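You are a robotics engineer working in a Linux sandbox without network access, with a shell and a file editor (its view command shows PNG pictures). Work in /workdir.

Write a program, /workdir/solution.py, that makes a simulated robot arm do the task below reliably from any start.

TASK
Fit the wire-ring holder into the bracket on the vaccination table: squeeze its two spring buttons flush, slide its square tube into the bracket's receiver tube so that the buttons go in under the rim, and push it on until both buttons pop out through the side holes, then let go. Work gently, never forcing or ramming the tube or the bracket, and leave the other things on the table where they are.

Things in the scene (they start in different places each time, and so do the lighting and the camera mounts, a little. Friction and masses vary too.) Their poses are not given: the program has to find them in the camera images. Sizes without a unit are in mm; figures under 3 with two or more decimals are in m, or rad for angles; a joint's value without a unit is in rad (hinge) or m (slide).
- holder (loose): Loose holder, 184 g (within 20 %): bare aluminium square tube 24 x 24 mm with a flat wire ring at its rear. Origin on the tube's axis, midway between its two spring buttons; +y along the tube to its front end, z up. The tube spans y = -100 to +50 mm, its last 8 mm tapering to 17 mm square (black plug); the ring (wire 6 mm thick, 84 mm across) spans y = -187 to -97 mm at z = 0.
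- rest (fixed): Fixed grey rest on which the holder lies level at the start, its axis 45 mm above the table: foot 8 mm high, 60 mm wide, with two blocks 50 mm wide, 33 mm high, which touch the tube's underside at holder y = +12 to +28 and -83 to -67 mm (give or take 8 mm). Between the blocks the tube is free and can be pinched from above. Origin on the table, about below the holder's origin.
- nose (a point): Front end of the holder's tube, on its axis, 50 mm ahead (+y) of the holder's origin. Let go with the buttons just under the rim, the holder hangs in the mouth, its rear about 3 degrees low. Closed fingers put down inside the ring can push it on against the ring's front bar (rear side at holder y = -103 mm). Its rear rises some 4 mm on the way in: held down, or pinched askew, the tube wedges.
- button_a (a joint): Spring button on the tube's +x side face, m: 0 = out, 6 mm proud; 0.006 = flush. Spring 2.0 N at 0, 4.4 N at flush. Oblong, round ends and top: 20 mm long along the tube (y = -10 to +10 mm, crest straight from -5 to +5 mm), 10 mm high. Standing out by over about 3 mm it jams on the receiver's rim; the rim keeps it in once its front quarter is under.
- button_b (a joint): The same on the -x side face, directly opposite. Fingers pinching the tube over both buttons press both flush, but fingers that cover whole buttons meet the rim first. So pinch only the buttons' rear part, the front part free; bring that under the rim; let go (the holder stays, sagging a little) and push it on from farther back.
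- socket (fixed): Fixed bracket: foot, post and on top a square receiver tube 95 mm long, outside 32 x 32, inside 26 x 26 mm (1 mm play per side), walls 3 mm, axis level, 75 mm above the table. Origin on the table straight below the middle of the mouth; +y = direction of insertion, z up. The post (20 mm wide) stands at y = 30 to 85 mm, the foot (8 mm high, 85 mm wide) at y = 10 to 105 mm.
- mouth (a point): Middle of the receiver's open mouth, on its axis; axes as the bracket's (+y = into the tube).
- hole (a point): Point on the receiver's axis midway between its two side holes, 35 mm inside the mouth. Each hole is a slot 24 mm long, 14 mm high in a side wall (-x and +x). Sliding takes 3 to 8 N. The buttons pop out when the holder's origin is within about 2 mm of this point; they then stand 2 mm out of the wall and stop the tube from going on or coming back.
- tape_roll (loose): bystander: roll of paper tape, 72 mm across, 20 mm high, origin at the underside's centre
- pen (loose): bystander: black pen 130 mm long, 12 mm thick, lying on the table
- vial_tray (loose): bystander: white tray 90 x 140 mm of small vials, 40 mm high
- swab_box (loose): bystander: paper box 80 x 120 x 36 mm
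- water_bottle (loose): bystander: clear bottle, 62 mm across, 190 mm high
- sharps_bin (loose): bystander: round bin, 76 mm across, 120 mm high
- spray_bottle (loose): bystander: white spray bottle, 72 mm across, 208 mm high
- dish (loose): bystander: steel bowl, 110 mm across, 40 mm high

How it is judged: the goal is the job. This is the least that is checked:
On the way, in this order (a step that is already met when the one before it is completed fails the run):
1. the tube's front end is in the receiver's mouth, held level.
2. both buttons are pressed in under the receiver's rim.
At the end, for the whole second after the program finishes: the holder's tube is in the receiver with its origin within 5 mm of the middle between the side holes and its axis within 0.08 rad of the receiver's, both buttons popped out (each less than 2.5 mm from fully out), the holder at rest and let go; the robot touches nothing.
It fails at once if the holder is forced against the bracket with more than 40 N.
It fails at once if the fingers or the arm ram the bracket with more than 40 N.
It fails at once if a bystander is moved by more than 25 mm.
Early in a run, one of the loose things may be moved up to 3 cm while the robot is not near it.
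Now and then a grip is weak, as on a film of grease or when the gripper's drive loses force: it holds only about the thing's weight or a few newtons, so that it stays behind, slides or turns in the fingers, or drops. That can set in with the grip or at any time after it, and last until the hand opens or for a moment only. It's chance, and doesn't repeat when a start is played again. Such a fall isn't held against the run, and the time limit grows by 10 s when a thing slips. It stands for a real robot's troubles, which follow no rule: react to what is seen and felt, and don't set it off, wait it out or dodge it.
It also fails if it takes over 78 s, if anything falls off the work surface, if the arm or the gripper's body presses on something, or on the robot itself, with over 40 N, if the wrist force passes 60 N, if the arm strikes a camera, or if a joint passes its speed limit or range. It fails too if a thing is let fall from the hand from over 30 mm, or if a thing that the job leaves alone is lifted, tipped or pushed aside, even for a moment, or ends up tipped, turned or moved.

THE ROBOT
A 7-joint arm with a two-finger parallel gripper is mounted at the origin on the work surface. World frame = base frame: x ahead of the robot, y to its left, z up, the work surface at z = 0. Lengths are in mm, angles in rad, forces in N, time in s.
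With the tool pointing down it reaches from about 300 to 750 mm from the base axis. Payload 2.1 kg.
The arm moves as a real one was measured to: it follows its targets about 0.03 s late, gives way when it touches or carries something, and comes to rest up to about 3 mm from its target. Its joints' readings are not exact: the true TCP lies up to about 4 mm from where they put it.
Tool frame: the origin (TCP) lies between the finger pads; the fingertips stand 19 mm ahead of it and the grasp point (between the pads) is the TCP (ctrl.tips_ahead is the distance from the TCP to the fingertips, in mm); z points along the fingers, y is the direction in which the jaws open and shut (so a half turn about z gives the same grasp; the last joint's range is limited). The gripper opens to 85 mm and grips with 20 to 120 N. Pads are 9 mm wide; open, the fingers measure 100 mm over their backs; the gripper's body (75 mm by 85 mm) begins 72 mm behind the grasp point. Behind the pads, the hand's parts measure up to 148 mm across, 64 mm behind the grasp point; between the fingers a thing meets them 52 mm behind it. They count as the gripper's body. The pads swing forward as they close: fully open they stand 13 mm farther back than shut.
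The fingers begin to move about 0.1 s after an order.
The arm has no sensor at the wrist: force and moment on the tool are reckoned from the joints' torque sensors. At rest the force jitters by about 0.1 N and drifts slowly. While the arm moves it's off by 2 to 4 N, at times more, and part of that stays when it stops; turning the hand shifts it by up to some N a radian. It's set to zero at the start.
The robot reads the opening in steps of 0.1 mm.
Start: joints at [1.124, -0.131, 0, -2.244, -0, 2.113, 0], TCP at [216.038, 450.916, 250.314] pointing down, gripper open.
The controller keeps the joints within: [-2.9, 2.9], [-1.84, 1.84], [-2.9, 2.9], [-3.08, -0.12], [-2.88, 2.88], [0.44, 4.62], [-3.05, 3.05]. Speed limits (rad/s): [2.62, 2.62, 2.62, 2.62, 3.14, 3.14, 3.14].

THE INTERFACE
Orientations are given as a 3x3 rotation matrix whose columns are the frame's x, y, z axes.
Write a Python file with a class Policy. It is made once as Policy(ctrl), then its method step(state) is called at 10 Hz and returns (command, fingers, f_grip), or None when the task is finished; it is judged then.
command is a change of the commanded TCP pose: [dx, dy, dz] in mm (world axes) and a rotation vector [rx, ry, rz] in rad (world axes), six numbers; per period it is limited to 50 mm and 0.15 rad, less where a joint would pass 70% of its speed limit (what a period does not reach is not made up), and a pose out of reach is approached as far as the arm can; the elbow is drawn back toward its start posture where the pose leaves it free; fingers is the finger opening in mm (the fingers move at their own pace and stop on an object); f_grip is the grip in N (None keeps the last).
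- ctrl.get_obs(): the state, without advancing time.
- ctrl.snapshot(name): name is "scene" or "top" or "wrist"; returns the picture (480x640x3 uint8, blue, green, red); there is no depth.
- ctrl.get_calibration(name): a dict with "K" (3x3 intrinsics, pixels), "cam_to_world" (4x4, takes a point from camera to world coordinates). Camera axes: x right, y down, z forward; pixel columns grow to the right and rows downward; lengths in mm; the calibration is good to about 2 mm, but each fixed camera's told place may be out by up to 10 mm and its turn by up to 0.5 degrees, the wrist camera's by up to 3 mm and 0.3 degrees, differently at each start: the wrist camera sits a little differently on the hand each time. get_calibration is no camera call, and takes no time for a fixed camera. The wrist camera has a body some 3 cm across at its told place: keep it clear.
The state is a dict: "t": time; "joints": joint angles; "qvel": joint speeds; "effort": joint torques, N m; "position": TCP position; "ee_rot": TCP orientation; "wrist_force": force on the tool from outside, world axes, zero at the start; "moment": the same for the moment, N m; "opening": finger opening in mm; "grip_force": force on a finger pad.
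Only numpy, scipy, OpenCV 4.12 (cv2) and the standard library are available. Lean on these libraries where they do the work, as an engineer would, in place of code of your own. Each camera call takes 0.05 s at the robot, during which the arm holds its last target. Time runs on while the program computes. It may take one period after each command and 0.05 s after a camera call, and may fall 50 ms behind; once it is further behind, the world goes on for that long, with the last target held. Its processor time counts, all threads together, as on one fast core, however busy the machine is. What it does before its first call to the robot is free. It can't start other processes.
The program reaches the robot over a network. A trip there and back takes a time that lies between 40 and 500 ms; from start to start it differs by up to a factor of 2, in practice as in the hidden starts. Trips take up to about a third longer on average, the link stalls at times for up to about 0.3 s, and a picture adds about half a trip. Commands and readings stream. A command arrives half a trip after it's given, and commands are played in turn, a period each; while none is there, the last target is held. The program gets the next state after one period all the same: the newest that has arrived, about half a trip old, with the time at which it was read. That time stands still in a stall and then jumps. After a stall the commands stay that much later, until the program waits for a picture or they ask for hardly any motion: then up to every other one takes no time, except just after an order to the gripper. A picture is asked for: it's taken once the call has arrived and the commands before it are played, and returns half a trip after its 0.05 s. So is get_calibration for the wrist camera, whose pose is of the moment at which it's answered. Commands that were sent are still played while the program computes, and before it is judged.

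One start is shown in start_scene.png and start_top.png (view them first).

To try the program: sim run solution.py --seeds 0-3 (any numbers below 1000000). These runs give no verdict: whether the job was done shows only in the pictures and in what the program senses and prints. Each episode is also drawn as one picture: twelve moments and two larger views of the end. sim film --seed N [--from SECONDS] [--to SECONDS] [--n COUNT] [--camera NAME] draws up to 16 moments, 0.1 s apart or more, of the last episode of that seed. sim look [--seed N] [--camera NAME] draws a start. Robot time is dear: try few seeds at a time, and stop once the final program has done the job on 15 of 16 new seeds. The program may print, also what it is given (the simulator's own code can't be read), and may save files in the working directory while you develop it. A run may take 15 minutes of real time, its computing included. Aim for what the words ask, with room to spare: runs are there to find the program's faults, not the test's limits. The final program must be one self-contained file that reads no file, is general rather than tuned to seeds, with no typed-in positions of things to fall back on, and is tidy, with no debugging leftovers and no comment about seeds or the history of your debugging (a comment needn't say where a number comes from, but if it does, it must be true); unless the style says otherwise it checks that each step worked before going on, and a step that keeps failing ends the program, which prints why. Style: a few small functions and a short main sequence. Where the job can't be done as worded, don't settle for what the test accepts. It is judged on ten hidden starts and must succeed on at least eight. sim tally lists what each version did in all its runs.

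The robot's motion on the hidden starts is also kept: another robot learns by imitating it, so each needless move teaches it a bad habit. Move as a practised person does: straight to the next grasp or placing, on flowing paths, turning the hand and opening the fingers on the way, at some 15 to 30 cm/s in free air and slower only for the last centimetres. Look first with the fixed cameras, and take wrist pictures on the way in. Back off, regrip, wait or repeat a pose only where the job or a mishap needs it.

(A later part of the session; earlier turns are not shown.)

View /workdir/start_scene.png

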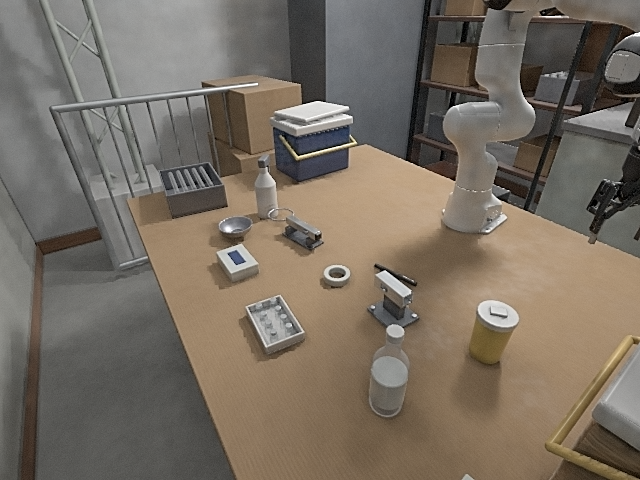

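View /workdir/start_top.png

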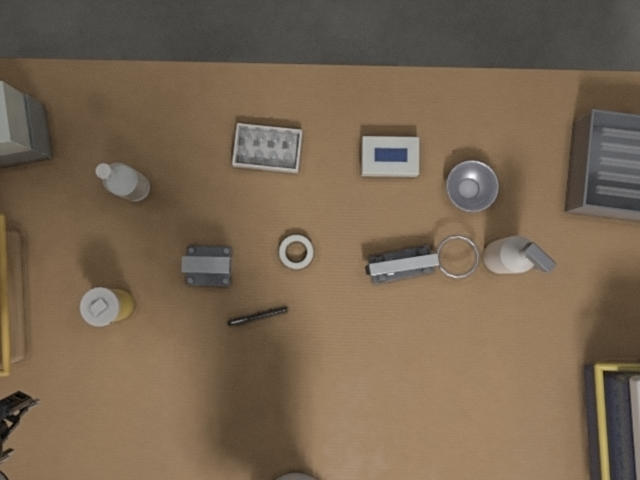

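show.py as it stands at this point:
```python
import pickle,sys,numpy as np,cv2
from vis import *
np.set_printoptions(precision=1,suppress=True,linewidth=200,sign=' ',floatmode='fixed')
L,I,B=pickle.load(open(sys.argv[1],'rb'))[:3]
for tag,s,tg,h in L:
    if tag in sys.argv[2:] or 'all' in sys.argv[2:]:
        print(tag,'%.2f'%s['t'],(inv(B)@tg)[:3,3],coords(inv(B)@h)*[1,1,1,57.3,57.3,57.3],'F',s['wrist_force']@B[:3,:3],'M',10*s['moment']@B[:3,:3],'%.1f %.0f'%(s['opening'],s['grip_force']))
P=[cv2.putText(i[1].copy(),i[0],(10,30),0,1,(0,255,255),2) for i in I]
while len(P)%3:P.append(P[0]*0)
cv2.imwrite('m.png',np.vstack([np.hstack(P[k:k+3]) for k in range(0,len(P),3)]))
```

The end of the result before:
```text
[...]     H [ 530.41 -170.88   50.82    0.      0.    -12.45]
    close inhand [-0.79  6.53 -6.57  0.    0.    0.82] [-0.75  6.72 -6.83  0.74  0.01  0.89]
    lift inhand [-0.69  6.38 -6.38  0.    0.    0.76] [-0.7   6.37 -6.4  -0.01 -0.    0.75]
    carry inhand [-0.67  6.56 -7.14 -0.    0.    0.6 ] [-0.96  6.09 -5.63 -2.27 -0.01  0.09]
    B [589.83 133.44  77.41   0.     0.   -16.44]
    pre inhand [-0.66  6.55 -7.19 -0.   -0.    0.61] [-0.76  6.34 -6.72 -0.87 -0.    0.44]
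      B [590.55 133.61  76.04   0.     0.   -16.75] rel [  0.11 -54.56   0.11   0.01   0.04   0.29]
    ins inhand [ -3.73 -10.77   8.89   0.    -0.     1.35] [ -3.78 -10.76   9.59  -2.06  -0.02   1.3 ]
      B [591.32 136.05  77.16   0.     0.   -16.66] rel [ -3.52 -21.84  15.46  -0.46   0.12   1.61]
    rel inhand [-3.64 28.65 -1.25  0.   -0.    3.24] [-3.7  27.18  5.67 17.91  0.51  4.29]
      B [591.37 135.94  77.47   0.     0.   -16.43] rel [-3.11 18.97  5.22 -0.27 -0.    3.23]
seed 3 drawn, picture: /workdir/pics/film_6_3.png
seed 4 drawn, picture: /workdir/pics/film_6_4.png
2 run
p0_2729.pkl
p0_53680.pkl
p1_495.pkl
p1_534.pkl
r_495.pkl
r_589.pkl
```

```bash
cd /workdir; python3 show.py d/r_495.pkl close lift pre ins rel push
```

View /workdir/m.png

View /workdir/pics/film_6_3.png

```text
close 5.28 [ -38.7 -286.2  -23.0] [ -40.0 -285.4  -22.1   -0.1    0.3  -16.7] F [-2.2 -2.1 -2.1] M [-0.4 -0.3 -0.4] 55.1 0
close 5.38 [ -38.7 -286.2  -23.0] [ -39.8 -285.2  -23.1   -0.0    0.2  -16.7] F [-2.2 -3.0 -1.2] M [-1.3  0.1 -0.3] 55.1 0
close 5.48 [ -38.7 -286.2  -23.0] [ -39.7 -285.1  -23.2    0.0    0.2  -16.7] F [-1.9 -3.2 -1.1] M [-1.4 -0.0 -0.2] 55.1 0
close 5.58 [ -38.7 -286.2  -23.0] [ -39.6 -284.8  -23.3    0.1    0.2  -16.7] F [-1.5 -2.8 -1.2] M [-1.3 -0.3  0.1] 41.6 0
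close 5.68 [ -38.7 -286.2  -23.0] [ -37.8 -285.4  -22.4    0.1   -0.1  -16.7] F [-1.7 -3.1  3.2] M [-1.0 -0.7 -0.1] 26.6 4
close 5.78 [ -38.7 -286.2  -23.0] [ -38.4 -285.2  -21.8    0.1   -0.0  -16.6] F [-1.3 -2.1  8.4] M [ 2.4 -0.6  0.5] 20.6 82
close 5.88 [ -38.7 -286.2  -23.0] [ -38.4 -285.2  -21.8    0.1   -0.0  -16.6] F [-0.8 -3.1  3.4] M [-1.0 -0.8  0.4] 20.6 81
close 5.98 [ -38.7 -286.2  -23.0] [ -38.4 -285.2  -21.8    0.1   -0.0  -16.6] F [-0.6 -3.3  3.2] M [-1.6 -1.5  0.1] 20.6 81
close 6.08 [ -38.7 -286.2  -23.0] [ -38.4 -285.2  -21.8    0.1   -0.0  -16.6] F [-0.6 -3.2  3.1] M [-1.6 -1.8  0.2] 20.6 81
close 6.18 [ -38.7 -286.2  -23.0] [ -38.4 -285.2  -21.8    0.1   -0.0  -16.6] F [-0.5 -3.2  3.1] M [-1.7 -1.7  0.3] 20.6 81
close 6.28 [ -38.7 -286.2  -23.0] [ -38.4 -285.2  -21.8    0.1   -0.0  -16.6] F [-0.4 -3.3  3.2] M [-1.8 -2.0  0.2] 20.6 81
lift 6.38 [ -38.7 -286.2  -20.9] [ -38.4 -285.3  -21.8    0.1   -0.0  -16.6] F [-0.4 -3.2  3.2] M [-1.6 -1.8  0.2] 20.6 81
lift 6.67 [ -38.7 -286.2  -14.7] [ -38.4 -285.2  -21.8    0.1   -0.0  -16.6] F [-0.4 -3.1  3.2] M [-2.1 -1.9  0.2] 20.6 81
lift 6.77 [ -38.7 -286.2   -6.3] [ -38.4 -285.3  -21.7    0.1   -0.0  -16.6] F [-0.0 -3.3 -1.4] M [-2.4 -2.9  0.5] 20.6 81
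lift 6.87 [ -38.7 -286.2   -0.1] [ -38.6 -285.3  -19.8    0.1    0.0  -16.6] F [-2.3 -3.1 -4.6] M [-1.1  0.2 -0.2] 20.6 80
lift 6.97 [ -38.7 -286.2    2.0] [ -38.4 -285.4  -11.8    0.1   -0.0  -16.6] F [-3.0 -2.6 -4.4] M [-0.4  0.3 -0.6] 20.6 80
lift 7.07 [ -38.7 -286.2    2.0] [ -38.5 -285.2   -1.4    0.1   -0.1  -16.6] F [-2.1 -3.6 -1.9] M [-1.3 -0.1  0.0] 20.6 80
pre 8.75 [  1.4 -77.6  37.7] [  1.4 -77.7  38.5   0.2   0.0  -0.7] F [-2.3 -1.7 -3.1] M [ 0.2  0.4 -0.8] 20.6 80
pre 9.11 [  1.3 -77.2  34.6] [  1.4 -77.2  38.5   0.2   0.0  -0.6] F [-2.2 -2.1 -3.5] M [-0.2  0.1 -0.6] 20.6 80
pre 9.21 [  1.1 -76.2  28.4] [  1.4 -77.4  38.5   0.2   0.0  -0.7] F [-2.7 -2.5 -3.2] M [-0.4  0.6 -0.7] 20.6 80
pre 9.31 [  0.7 -73.8  20.0] [  0.8 -77.1  36.9   0.2   0.2  -0.6] F [-2.4 -2.3 -2.7] M [-0.4  0.5 -0.8] 20.6 80
pre 9.41 [  0.5 -69.6  12.5] [  0.4 -76.2  32.1   0.2   0.3  -0.5] F [-1.4 -3.9 -3.1] M [-1.2 -0.3 -0.4] 20.6 80
pre 9.51 [  0.3 -64.5   8.9] [  0.4 -74.3  23.4   0.1   0.3  -0.4] F [-0.6 -3.6 -2.9] M [-1.1 -1.0 -0.1] 20.6 80
pre 9.61 [  0.3 -61.4   8.3] [ -0.1 -70.8  14.4   0.1   0.4  -0.3] F [-1.9 -3.9 -3.5] M [-1.5 -0.1 -0.3] 20.6 80
pre 9.71 [  0.3 -60.6   8.2] [ -0.0 -65.6   8.9   0.1   0.3  -0.3] F [-2.3 -4.0 -2.8] M [-1.8  0.4 -0.5] 20.6 80
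pre 9.81 [  0.3 -60.6   8.2] [  0.1 -60.8   8.0   0.1   0.3  -0.3] F [-1.4 -2.6 -3.5] M [ 0.1 -0.6 -0.3] 20.6 80
ins 9.91 [  0.3 -60.4   8.2] [  0.2 -60.7   8.1   0.0   0.2  -0.4] F [-1.9 -2.9 -3.2] M [-0.5 -0.2 -0.5] 20.6 80
ins 10.20 [  0.3 -59.8   8.2] [  0.2 -60.2   8.1   0.0   0.2  -0.4] F [-1.8 -3.0 -3.0] M [-0.6 -0.0 -0.6] 20.6 80
ins 10.30 [  0.3 -58.5   8.2] [  0.2 -60.1   8.1  -0.0   0.2  -0.3] F [-2.0 -3.5 -3.2] M [-1.0  0.2 -0.4] 20.6 80
ins 10.40 [  0.3 -56.8   8.2] [  0.2 -60.0   8.1  -0.0   0.2  -0.3] F [-2.1 -3.3 -3.6] M [-0.8  0.1 -0.6] 20.6 80
ins 10.50 [  0.3 -54.8   8.2] [  0.1 -59.0   8.1  -0.1   0.2  -0.2] F [-2.8 -3.4 -2.6] M [-1.1  0.5 -0.8] 20.6 80
ins 10.60 [  0.3 -52.9   8.2] [  0.0 -57.2   8.1  -0.1   0.2  -0.2] F [-2.3 -2.7 -3.5] M [-0.2  0.3 -0.6] 20.6 80
ins 10.70 [  0.3 -51.0   8.2] [ -0.0 -55.1   8.1  -0.1   0.2  -0.2] F [-1.7 -3.8 -4.0] M [-0.8 -0.3 -0.4] 20.6 80
ins 10.80 [  0.3 -49.1   8.2] [ -0.1 -53.3   8.1  -0.1   0.2  -0.2] F [-1.7 -3.7 -3.2] M [-1.1 -0.0 -0.4] 20.6 80
ins 10.90 [  0.3 -47.2   8.2] [ -0.1 -51.5   8.1  -0.1   0.2  -0.2] F [-2.0 -3.3 -2.7] M [-1.1  0.2 -0.6] 20.6 80
ins 11.00 [  0.3 -45.3   8.2] [ -0.1 -49.6   8.2  -0.1   0.2  -0.2] F [-1.7 -3.4 -3.1] M [-0.9 -0.3 -0.5] 20.6 80
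ins 11.08 [  0.3 -43.4   8.2] [ -0.1 -48.1   8.2  -0.1   0.2  -0.2] F [-1.3 -3.4 -3.5] M [-0.8 -0.3 -0.2] 20.6 80
ins 11.19 [  0.3 -41.5   8.2] [ -0.1 -46.3   8.3  -0.1   0.2  -0.2] F [-1.4 -3.4 -3.4] M [-1.8 -1.2 -0.8] 20.6 80
ins 11.30 [  0.3 -39.5   8.2] [ -0.0 -44.6   8.5  -0.1   0.2  -0.2] F [-1.7 -4.2 -4.5] M [-1.2 -1.2 -0.8] 20.6 80
ins 11.40 [  0.3 -37.6   8.2] [  0.0 -42.7   8.6  -0.1   0.1  -0.2] F [-2.0 -3.7 -3.9] M [-1.1 -1.0 -0.8] 20.6 80
ins 11.50 [  0.3 -35.7   8.2] [  0.0 -40.7   8.7  -0.1   0.1  -0.2] F [-2.2 -3.2 -4.5] M [-0.4 -0.9 -1.1] 20.6 80
ins 11.59 [  0.3 -33.8   8.2] [  0.0 -39.0   8.8  -0.1   0.1  -0.2] F [-2.2 -3.5 -3.7] M [-1.0 -0.9 -0.9] 20.6 80
ins 11.69 [  0.3 -31.9   8.2] [  0.1 -37.2   8.9  -0.2   0.1  -0.2] F [-1.7 -3.5 -3.9] M [-1.1 -1.4 -0.8] 20.6 80
ins 11.80 [  0.3 -30.0   8.2] [  0.1 -35.2   9.0  -0.2   0.1  -0.2] F [-1.6 -4.0 -3.8] M [-1.6 -1.4 -0.9] 20.6 80
ins 11.89 [  0.3 -28.1   8.2] [  0.1 -33.5   9.1  -0.2   0.1  -0.2] F [-1.1 -3.5 -4.2] M [-1.2 -1.9 -0.8] 20.6 80
ins 12.00 [  0.3 -26.1   8.2] [  0.1 -31.4   9.1  -0.2   0.1  -0.2] F [-1.1 -3.4 -3.8] M [-1.0 -1.9 -0.7] 20.6 80
ins 12.10 [  0.3 -24.2   8.2] [  0.1 -29.6   9.0  -0.2   0.0  -0.2] F [-1.2 -3.8 -3.8] M [-1.6 -1.8 -0.6] 20.6 80
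ins 12.18 [  0.3 -22.3   8.2] [  0.1 -28.0   9.0  -0.2   0.0  -0.2] F [-0.8 -3.5 -3.4] M [-1.4 -2.1 -0.3] 20.6 80
ins 12.30 [  0.3 -20.4   8.2] [  0.2 -25.8   9.0  -0.2   0.0  -0.2] F [-1.2 -3.9 -3.6] M [-1.8 -1.8 -0.6] 20.6 80
ins 12.40 [  0.3 -18.7   8.2] [  0.2 -23.9   9.0  -0.2   0.0  -0.2] F [-1.4 -4.3 -2.5] M [-2.4 -1.7 -0.5] 20.6 80
ins 12.49 [  0.3 -17.4   8.2] [  0.2 -22.1   9.0  -0.2   0.0  -0.2] F [-1.8 -3.2 -3.9] M [-1.1 -1.3 -0.9] 20.6 80
ins 12.60 [  0.3 -16.7   8.2] [  0.2 -20.1   9.0  -0.2   0.0  -0.2] F [-0.9 -2.9 -3.7] M [-0.9 -2.0 -0.4] 20.6 80
ins 12.70 [  0.3 -16.6   8.2] [  0.3 -18.5   9.0  -0.2  -0.0  -0.2] F [-2.0 -4.0 -3.8] M [-1.5 -1.2 -0.6] 20.6 80
ins 12.80 [  0.3 -16.5   8.2] [  0.3 -17.6   8.9  -0.2  -0.0  -0.2] F [-2.3 -3.5 -3.1] M [-1.4 -0.9 -1.1] 20.6 80
ins 12.90 [  0.3 -16.3   8.2] [  0.3 -17.3   8.9  -0.2  -0.0  -0.2] F [-2.3 -3.1 -3.1] M [-1.0 -0.6 -1.0] 20.6 80
ins 12.99 [  0.3 -15.9   8.2] [  0.3 -17.3   8.9  -0.2  -0.0  -0.2] F [-2.3 -3.2 -3.3] M [-0.9 -0.5 -0.9] 20.6 80
ins 13.10 [  0.3 -15.4   8.2] [  0.3 -17.3   8.9  -0.2  -0.0  -0.2] F [-2.2 -3.2 -3.4] M [-1.1 -0.8 -0.8] 20.6 80
ins 13.20 [  0.3 -14.8   8.2] [  0.3 -17.0   8.9  -0.2  -0.0  -0.2] F [-2.0 -3.3 -3.3] M [-1.3 -1.0 -0.9] 20.6 80
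ins 13.29 [  0.3 -14.2   8.2] [  0.3 -16.6   8.9  -0.2  -0.0  -0.2] F [-2.3 -3.3 -4.0] M [-1.1 -1.1 -1.0] 20.6 80
ins 13.40 [  0.3 -13.6   8.2] [  0.3 -15.9   8.9  -0.2  -0.0  -0.2] F [-1.6 -3.3 -4.1] M [-1.0 -1.3 -0.7] 20.6 80
ins 13.50 [  0.3 -13.1   8.2] [  0.3 -15.3   8.9  -0.2  -0.0  -0.1] F [-1.4 -3.2 -3.5] M [-0.9 -1.3 -0.6] 20.6 80
ins 13.59 [  0.3 -12.5   8.2] [  0.3 -14.8   8.9  -0.2  -0.0  -0.1] F [-1.1 -3.3 -4.4] M [-0.6 -1.6 -0.5] 20.6 80
ins 13.70 [  0.3 -11.9   8.2] [  0.3 -14.1   8.9  -0.2  -0.0  -0.1] F [-0.7 -3.0 -3.4] M [-1.0 -1.9 -0.4] 20.6 80
ins 13.80 [  0.3 -11.3   8.2] [  0.4 -13.6   8.9  -0.2  -0.0  -0.1] F [-1.8 -3.0 -2.8] M [-1.2 -1.3 -0.6] 20.6 80
ins 13.90 [  0.3 -10.7   8.2] [  0.4 -13.0   8.9  -0.2  -0.0  -0.1] F [-1.7 -3.0 -3.4] M [-1.0 -1.2 -0.6] 20.6 80
ins 14.00 [  0.3 -10.1   8.2] [  0.4 -12.4   8.9  -0.2  -0.0  -0.1] F [-1.2 -2.9 -3.0] M [-0.9 -1.7 -0.5] 20.6 80
ins 14.10 [ 0.3 -9.5  8.2] [  0.4 -11.8   8.9  -0.2  -0.0  -0.0] F [-1.5 -2.6 -3.3] M [-0.7 -1.5 -0.7] 20.6 80
ins 14.20 [ 0.3 -9.0  8.2] [  0.4 -11.2   8.9  -0.2  -0.0  -0.0] F [-1.2 -2.5 -3.1] M [-0.8 -1.6 -0.7] 20.6 80
ins 14.28 [ 0.3 -8.4  8.2] [  0.4 -10.7   8.9  -0.2  -0.0  -0.0] F [-1.4 -3.1 -3.7] M [-0.9 -1.4 -0.7] 20.6 80
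ins 14.39 [ 0.3 -7.8  8.2] [  0.4 -10.1   8.9  -0.2  -0.0  -0.0] F [-1.2 -3.7 -3.5] M [-1.4 -1.4 -0.5] 20.6 80
ins 14.50 [ 0.3 -7.2  8.2] [ 0.4 -9.5  8.9 -0.2 -0.1  0.0] F [-1.6 -3.1 -3.7] M [-1.0 -1.1 -0.9] 20.6 80
ins 14.59 [ 0.3 -6.6  8.2] [ 0.5 -8.9  8.9 -0.2 -0.1  0.0] F [-2.5 -3.0 -3.5] M [-1.0 -0.8 -1.2] 20.6 80
ins 14.70 [ 0.3 -6.0  8.2] [ 0.5 -8.3  8.9 -0.2 -0.1  0.0] F [-2.6 -3.1 -3.9] M [-2.6 -0.8 -1.4] 20.6 81
ins 14.80 [ 0.3 -5.4  8.2] [ 0.5 -8.2  8.9 -0.2 -0.1  0.0] F [-2.8 -4.0 -3.8] M [-3.9 -0.5 -1.3] 20.6 81
ins 14.89 [ 0.3 -4.8  8.2] [ 0.5 -8.2  8.9 -0.2 -0.1  0.0] F [-2.9 -4.5 -3.7] M [-5.4 -0.3 -1.6] 20.6 81
ins 14.93 [ 0.3 -4.3  8.2] [ 0.5 -8.2  8.9 -0.2 -0.1  0.0] F [-2.9 -4.9 -3.7] M [-6.1 -0.3 -1.7] 20.6 81
ins 14.93 [ 0.3 -3.7  8.2] [ 0.5 -8.2  8.9 -0.2 -0.1  0.0] F [-2.9 -4.9 -3.7] M [-6.1 -0.3 -1.7] 20.6 81
ins 15.18 [ 0.3 -3.1  8.2] [ 0.5 -8.1  8.9 -0.2 -0.0  0.0] F [-3.1 -5.7 -3.8] M [-7.9 -0.2 -1.6] 20.6 82
ins 15.30 [ 0.3 -2.7  8.2] [ 0.5 -8.1  8.9 -0.2 -0.0  0.0] F [-3.1 -6.4 -3.6] M [-9.9 -0.2 -1.9] 20.6 82
ins 15.40 [ 0.3 -2.5  8.2] [ 0.5 -8.0  8.9 -0.3 -0.0  0.0] F [-3.0 -7.3 -3.6] M [-12.1  -0.3  -2.1] 20.6 82
ins 15.50 [ 0.3 -2.5  8.2] [ 0.5 -8.0  8.9 -0.3 -0.0  0.0] F [-2.7 -8.1 -3.7] M [-14.1  -0.3  -2.0] 20.6 83
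ins 15.60 [ 0.3 -2.5  8.2] [ 0.5 -7.9  8.9 -0.3 -0.0  0.0] F [-2.8 -8.7 -3.6] M [-16.1  -0.1  -2.1] 20.6 83
rel 15.70 [ 0.3 -2.8  8.2] [ 0.5 -7.8  8.9 -0.3 -0.0  0.0] F [-2.4 -9.3 -3.5] M [-17.3  -0.5  -2.1] 20.6 83
rel 16.18 [ 0.3 -3.8  8.2] [ 0.5 -7.8  8.9 -0.3 -0.0  0.0] F [-2.3 -9.8 -3.2] M [-18.2  -0.4  -2.1] 20.6 84
rel 16.29 [ 0.3 -5.2  8.2] [ 0.5 -7.9  8.9 -0.3 -0.0  0.0] F [-2.4 -9.2 -3.1] M [-16.8  -0.3  -1.9] 20.6 83
rel 16.39 [ 0.3 -6.2  8.2] [ 0.5 -8.0  8.9 -0.3 -0.0  0.0] F [-2.5 -8.1 -3.0] M [-13.5   0.3  -1.7] 20.6 83
rel 16.48 [ 0.3 -6.5  8.2] [ 0.5 -8.1  8.9 -0.3 -0.0  0.0] F [-2.7 -6.5 -3.1] M [-9.4  0.5 -1.4] 20.6 82
rel 16.59 [ 0.3 -6.5  8.2] [ 0.5 -8.2  8.9 -0.3 -0.0  0.0] F [-3.0 -5.1 -3.3] M [-5.5  1.1 -1.2] 20.6 81
rel 16.68 [ 0.3 -6.5  8.2] [ 0.5 -8.2  8.9 -0.3 -0.0 -0.0] F [-3.2 -4.8 -3.3] M [-4.8  1.2 -1.2] 20.6 81
rel 16.79 [ 0.3 -6.5  8.2] [ 0.5 -8.2  8.9 -0.3 -0.0 -0.0] F [-3.3 -4.9 -3.4] M [-4.7  1.2 -1.2] 20.6 81
rel 16.89 [ 0.3 -6.5  8.2] [ 1.0 -7.8  9.0 -0.3 -0.1  0.0] F [-2.9 -3.2 -1.5] M [-1.0  0.5 -1.0] 34.0 0
rel 16.99 [ 0.3 -6.5  8.2] [ 1.1 -6.6  9.2 -0.2 -0.1  0.1] F [-2.3 -2.2 -1.3] M [-0.4  0.1 -0.8] 44.8 0
rel 17.09 [ 0.3 -6.5  8.2] [ 1.1 -6.7  9.2 -0.2 -0.1  0.1] F [-1.9 -2.5 -0.9] M [-0.8  0.1 -0.4] 45.0 0
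rel 17.19 [ 0.3 -6.5  8.2] [ 1.2 -7.1  9.2 -0.2 -0.1  0.0] F [-1.4 -2.3 -0.7] M [-0.8 -0.2 -0.5] 45.0 0
push 19.48 [   0.0 -114.9    2.0] [   0.3 -115.4    3.4   -0.2    0.2    0.2] F [-1.8 -3.6 -1.3] M [-1.8 -0.0 -0.4] 0.0 0
push 19.77 [   0.0 -114.5    2.1] [   0.3 -115.4    3.4   -0.2    0.2    0.2] F [-1.7 -3.8 -0.9] M [-1.8 -0.1 -0.5] 0.0 0
push 19.88 [   0.0 -113.7    2.1] [   0.3 -115.3    3.4   -0.2    0.2    0.2] F [-1.3 -3.5 -0.7] M [-1.8 -0.3 -0.3] 0.0 0
push 19.98 [   0.0 -112.7    2.2] [   0.4 -114.9    3.3   -0.2    0.2    0.2] F [-1.4 -2.8 -0.3] M [-1.3 -0.1 -0.3] 0.0 0
push 20.08 [   0.0 -111.5    2.4] [   0.4 -114.3    3.3   -0.2    0.2    0.2] F [-2.0 -2.8 -1.0] M [-1.0  0.2 -0.6] 0.0 0
push 20.18 [   0.0 -110.3    2.5] [   0.5 -113.1    3.3   -0.2    0.2    0.2] F [-2.1 -4.1 -0.4] M [-2.1  0.2 -0.6] 0.0 0
push 20.28 [   0.0 -109.1    2.6] [   0.5 -112.5    3.3   -0.2    0.2    0.1] F [-3.3 -5.5 -1.4] M [-6.3  1.4 -0.8] 0.0 1
push 20.38 [   0.0 -108.0    2.8] [   0.5 -112.3    3.3   -0.1    0.2    0.1] F [-3.7 -6.1 -1.4] M [-10.1   2.0  -1.1] 0.0 1
push 20.48 [   0.0 -106.8    2.9] [   0.6 -112.1    3.3   -0.2    0.2    0.1] F [-3.3 -7.3 -1.9] M [-13.1   1.7  -0.7] 0.0 2
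push 20.58 [  -0.0 -105.6    3.0] [   0.6 -112.0    3.3   -0.2    0.2    0.1] F [-2.9 -8.6 -1.8] M [-16.7   1.4  -0.5] 0.0 2
push 20.68 [  -0.0 -104.4    3.1] [   0.7 -111.4    3.5   -0.3    0.2    0.1] F [-2.8 -9.1 -1.4] M [-17.6   1.5  -0.8] 0.0 3
push 20.78 [   0.0 -103.3    3.2] [   0.9 -110.2    3.7   -0.3    0.2    0.1] F [-3.1 -9.5 -1.7] M [-18.4   1.5  -0.5] 0.0 3
push 20.88 [   0.0 -102.1    3.4] [   1.0 -109.2    3.8   -0.3    0.1    0.1] F [-2.1 -9.4 -1.9] M [-18.5   0.9  -0.3] 0.0 3
push 20.98 [   0.0 -100.9    3.5] [   1.1 -108.3    4.0   -0.3    0.1    0.1] F [-1.8 -9.3 -1.8] M [-18.9   0.6  -0.2] 0.0 3
push 21.08 [  0.0 -99.7   3.6] [   1.1 -107.3    4.1   -0.3    0.1    0.1] F [-2.4 -9.9 -1.3] M [-19.7   1.1  -0.2] 0.0 3
push 21.18 [  0.0 -98.6   3.8] [   1.2 -106.3    4.3   -0.3    0.1    0.1] F [ -2.4 -10.0  -0.9] M [-20.4   1.1  -0.2] 0.0 3
push 21.27 [  0.0 -97.4   3.9] [   1.2 -105.5    4.4   -0.3    0.1    0.1] F [ -3.0 -10.5  -0.6] M [-21.1   1.7  -0.5] 0.0 3
push 21.38 [ -0.0 -96.2   4.0] [   1.2 -104.3    4.6   -0.3    0.1    0.1] F [ -1.9 -11.2  -0.8] M [-21.9   0.8  -0.1] 0.0 3
push 21.48 [  0.0 -95.0   4.1] [   1.3 -103.3    4.7   -0.3    0.1    0.1] F [ -2.1 -10.9  -0.9] M [-21.7   1.0  -0.1] 0.0 3
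push 21.58 [  0.0 -93.9   4.2] [   1.3 -102.2    4.9   -0.3    0.0    0.1] F [ -2.3 -11.0  -0.8] M [-21.9   1.5  -0.2] 0.0 3
push 21.68 [  0.0 -92.7   4.4] [   1.4 -101.2    5.0   -0.3    0.0    0.1] F [ -2.4 -10.6  -0.7] M [-21.6   1.4  -0.0] 0.0 3
push 21.78 [ -0.0 -91.5   4.5] [   1.4 -100.1    5.1   -0.3    0.0    0.1] F [ -1.9 -10.5   0.2] M [-21.9   1.1  -0.1] 0.0 3
push 21.88 [  0.0 -90.3   4.6] [  1.5 -99.0   5.3  -0.3  -0.0   0.1] F [ -1.6 -10.1   0.0] M [-21.6   1.0  -0.2] 0.0 3
push 21.98 [ -0.0 -89.2   4.8] [  1.5 -97.8   5.4  -0.3  -0.0   0.1] F [ -2.0 -10.2  -0.4] M [-21.6   0.8  -0.1] 0.0 3
push 22.08 [ -0.0 -88.0   4.9] [  1.5 -96.5   5.5  -0.3  -0.0   0.1] F [-2.0 -9.9 -1.2] M [-21.0   1.2  -0.3] 0.0 3
push 22.17 [ -0.0 -86.8   5.0] [  1.5 -95.5   5.7  -0.3  -0.0   0.1] F [ -2.3 -10.8  -0.9] M [-21.2   1.3  -0.5] 0.0 3
push 22.27 [ -0.0 -85.6   5.1] [  1.5 -94.1   5.8  -0.3  -0.0   0.1] F [-1.8 -9.8 -0.4] M [-20.6   1.0  -0.2] 0.0 3
push 22.38 [ -0.0 -84.5   5.2] [  1.5 -92.8   5.9  -0.3  -0.0   0.1] F [-2.4 -9.8  0.2] M [-20.5   1.5  -0.4] 0.0 3
push 22.47 [  0.0 -83.3   5.4] [  1.5 -91.7   6.0  -0.3  -0.0   0.1] F [-2.7 -9.5 -0.2] M [-20.0   1.6  -0.5] 0.0 3
push 22.58 [  0.0 -82.1   5.5] [  1.5 -90.2   6.2  -0.3  -0.0   0.1] F [-2.6 -9.9 -0.4] M [-19.7   1.3  -0.4] 0.0 3
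push 22.68 [  0.0 -80.9   5.6] [  1.6 -89.0   6.3  -0.3  -0.0   0.1] F [-2.7 -9.9 -0.5] M [-19.5   1.4  -0.5] 0.0 3
push 22.78 [  0.0 -79.8   5.8] [  1.6 -87.6   6.4  -0.3  -0.0   0.1] F [-1.6 -9.2 -0.7] M [-18.7   0.6   0.0] 0.0 3
push 22.88 [  0.0 -78.6   5.9] [  1.6 -86.3   6.5  -0.3  -0.0   0.1] F [-1.7 -8.9 -0.4] M [-18.3   0.6  -0.3] 0.0 3
push 22.98 [  0.0 -77.4   6.0] [  1.6 -85.0   6.6  -0.3  -0.0   0.1] F [-0.9 -9.4 -0.3] M [-18.1   0.2   0.1] 0.0 3
push 23.07 [ -0.0 -76.2   6.1] [  1.6 -83.8   6.7  -0.2  -0.0   0.1] F [-0.4 -8.8 -0.6] M [-17.4  -0.1   0.5] 0.0 3
push 23.18 [  0.0 -75.1   6.2] [  1.6 -82.3   6.9  -0.2  -0.0   0.1] F [-1.5 -8.0 -0.7] M [-16.2   0.4   0.0] 0.0 3
push 23.28 [ -0.0 -73.9   6.4] [  1.6 -81.0   7.0  -0.2  -0.0   0.1] F [-0.8 -8.3 -1.0] M [-16.2  -0.1   0.3] 0.0 3
push 23.38 [ -0.0 -72.7   6.5] [  1.6 -78.9   7.1  -0.2  -0.0   0.1] F [-1.3 -5.5 -1.2] M [-4.3 -0.2 -0.1] 0.0 0
push 23.48 [ -0.0 -71.5   6.6] [  1.6 -74.3   7.1  -0.2  -0.0   0.2] F [-1.0 -2.1 -1.7] M [-0.7 -0.6 -0.3] 0.0 0
push 23.58 [  0.0 -70.4   6.8] [  1.6 -73.1   7.2  -0.2  -0.0   0.2] F [-2.0 -3.8 -1.8] M [-2.4  0.4 -0.5] 0.0 0
push 23.68 [  0.0 -69.3   6.9] [  1.6 -73.1   7.3  -0.2  -0.0   0.2] F [-1.8 -3.5 -1.7] M [-2.2  0.0 -0.6] 0.0 0
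push 23.78 [ -0.0 -68.5   6.9] [  1.6 -72.5   7.4  -0.2  -0.0   0.2] F [-2.5 -4.4 -1.3] M [-5.6  0.6 -0.7] 0.0 1
push 23.88 [  0.0 -68.1   7.0] [  1.4 -72.1   7.5  -0.2   0.0   0.1] F [-2.6 -6.0 -1.0] M [-9.8  0.7 -0.6] 0.0 1
push 23.98 [ -0.0 -68.0   7.0] [  1.4 -72.0   7.5  -0.2   0.0   0.1] F [-2.6 -7.0 -0.9] M [-13.0   1.2  -0.7] 0.0 2
push 24.07 [ -0.0 -68.0   7.0] [  1.4 -71.9   7.5  -0.2   0.0   0.1] F [-2.4 -7.4 -1.0] M [-14.1   0.8  -0.7] 0.0 2
```

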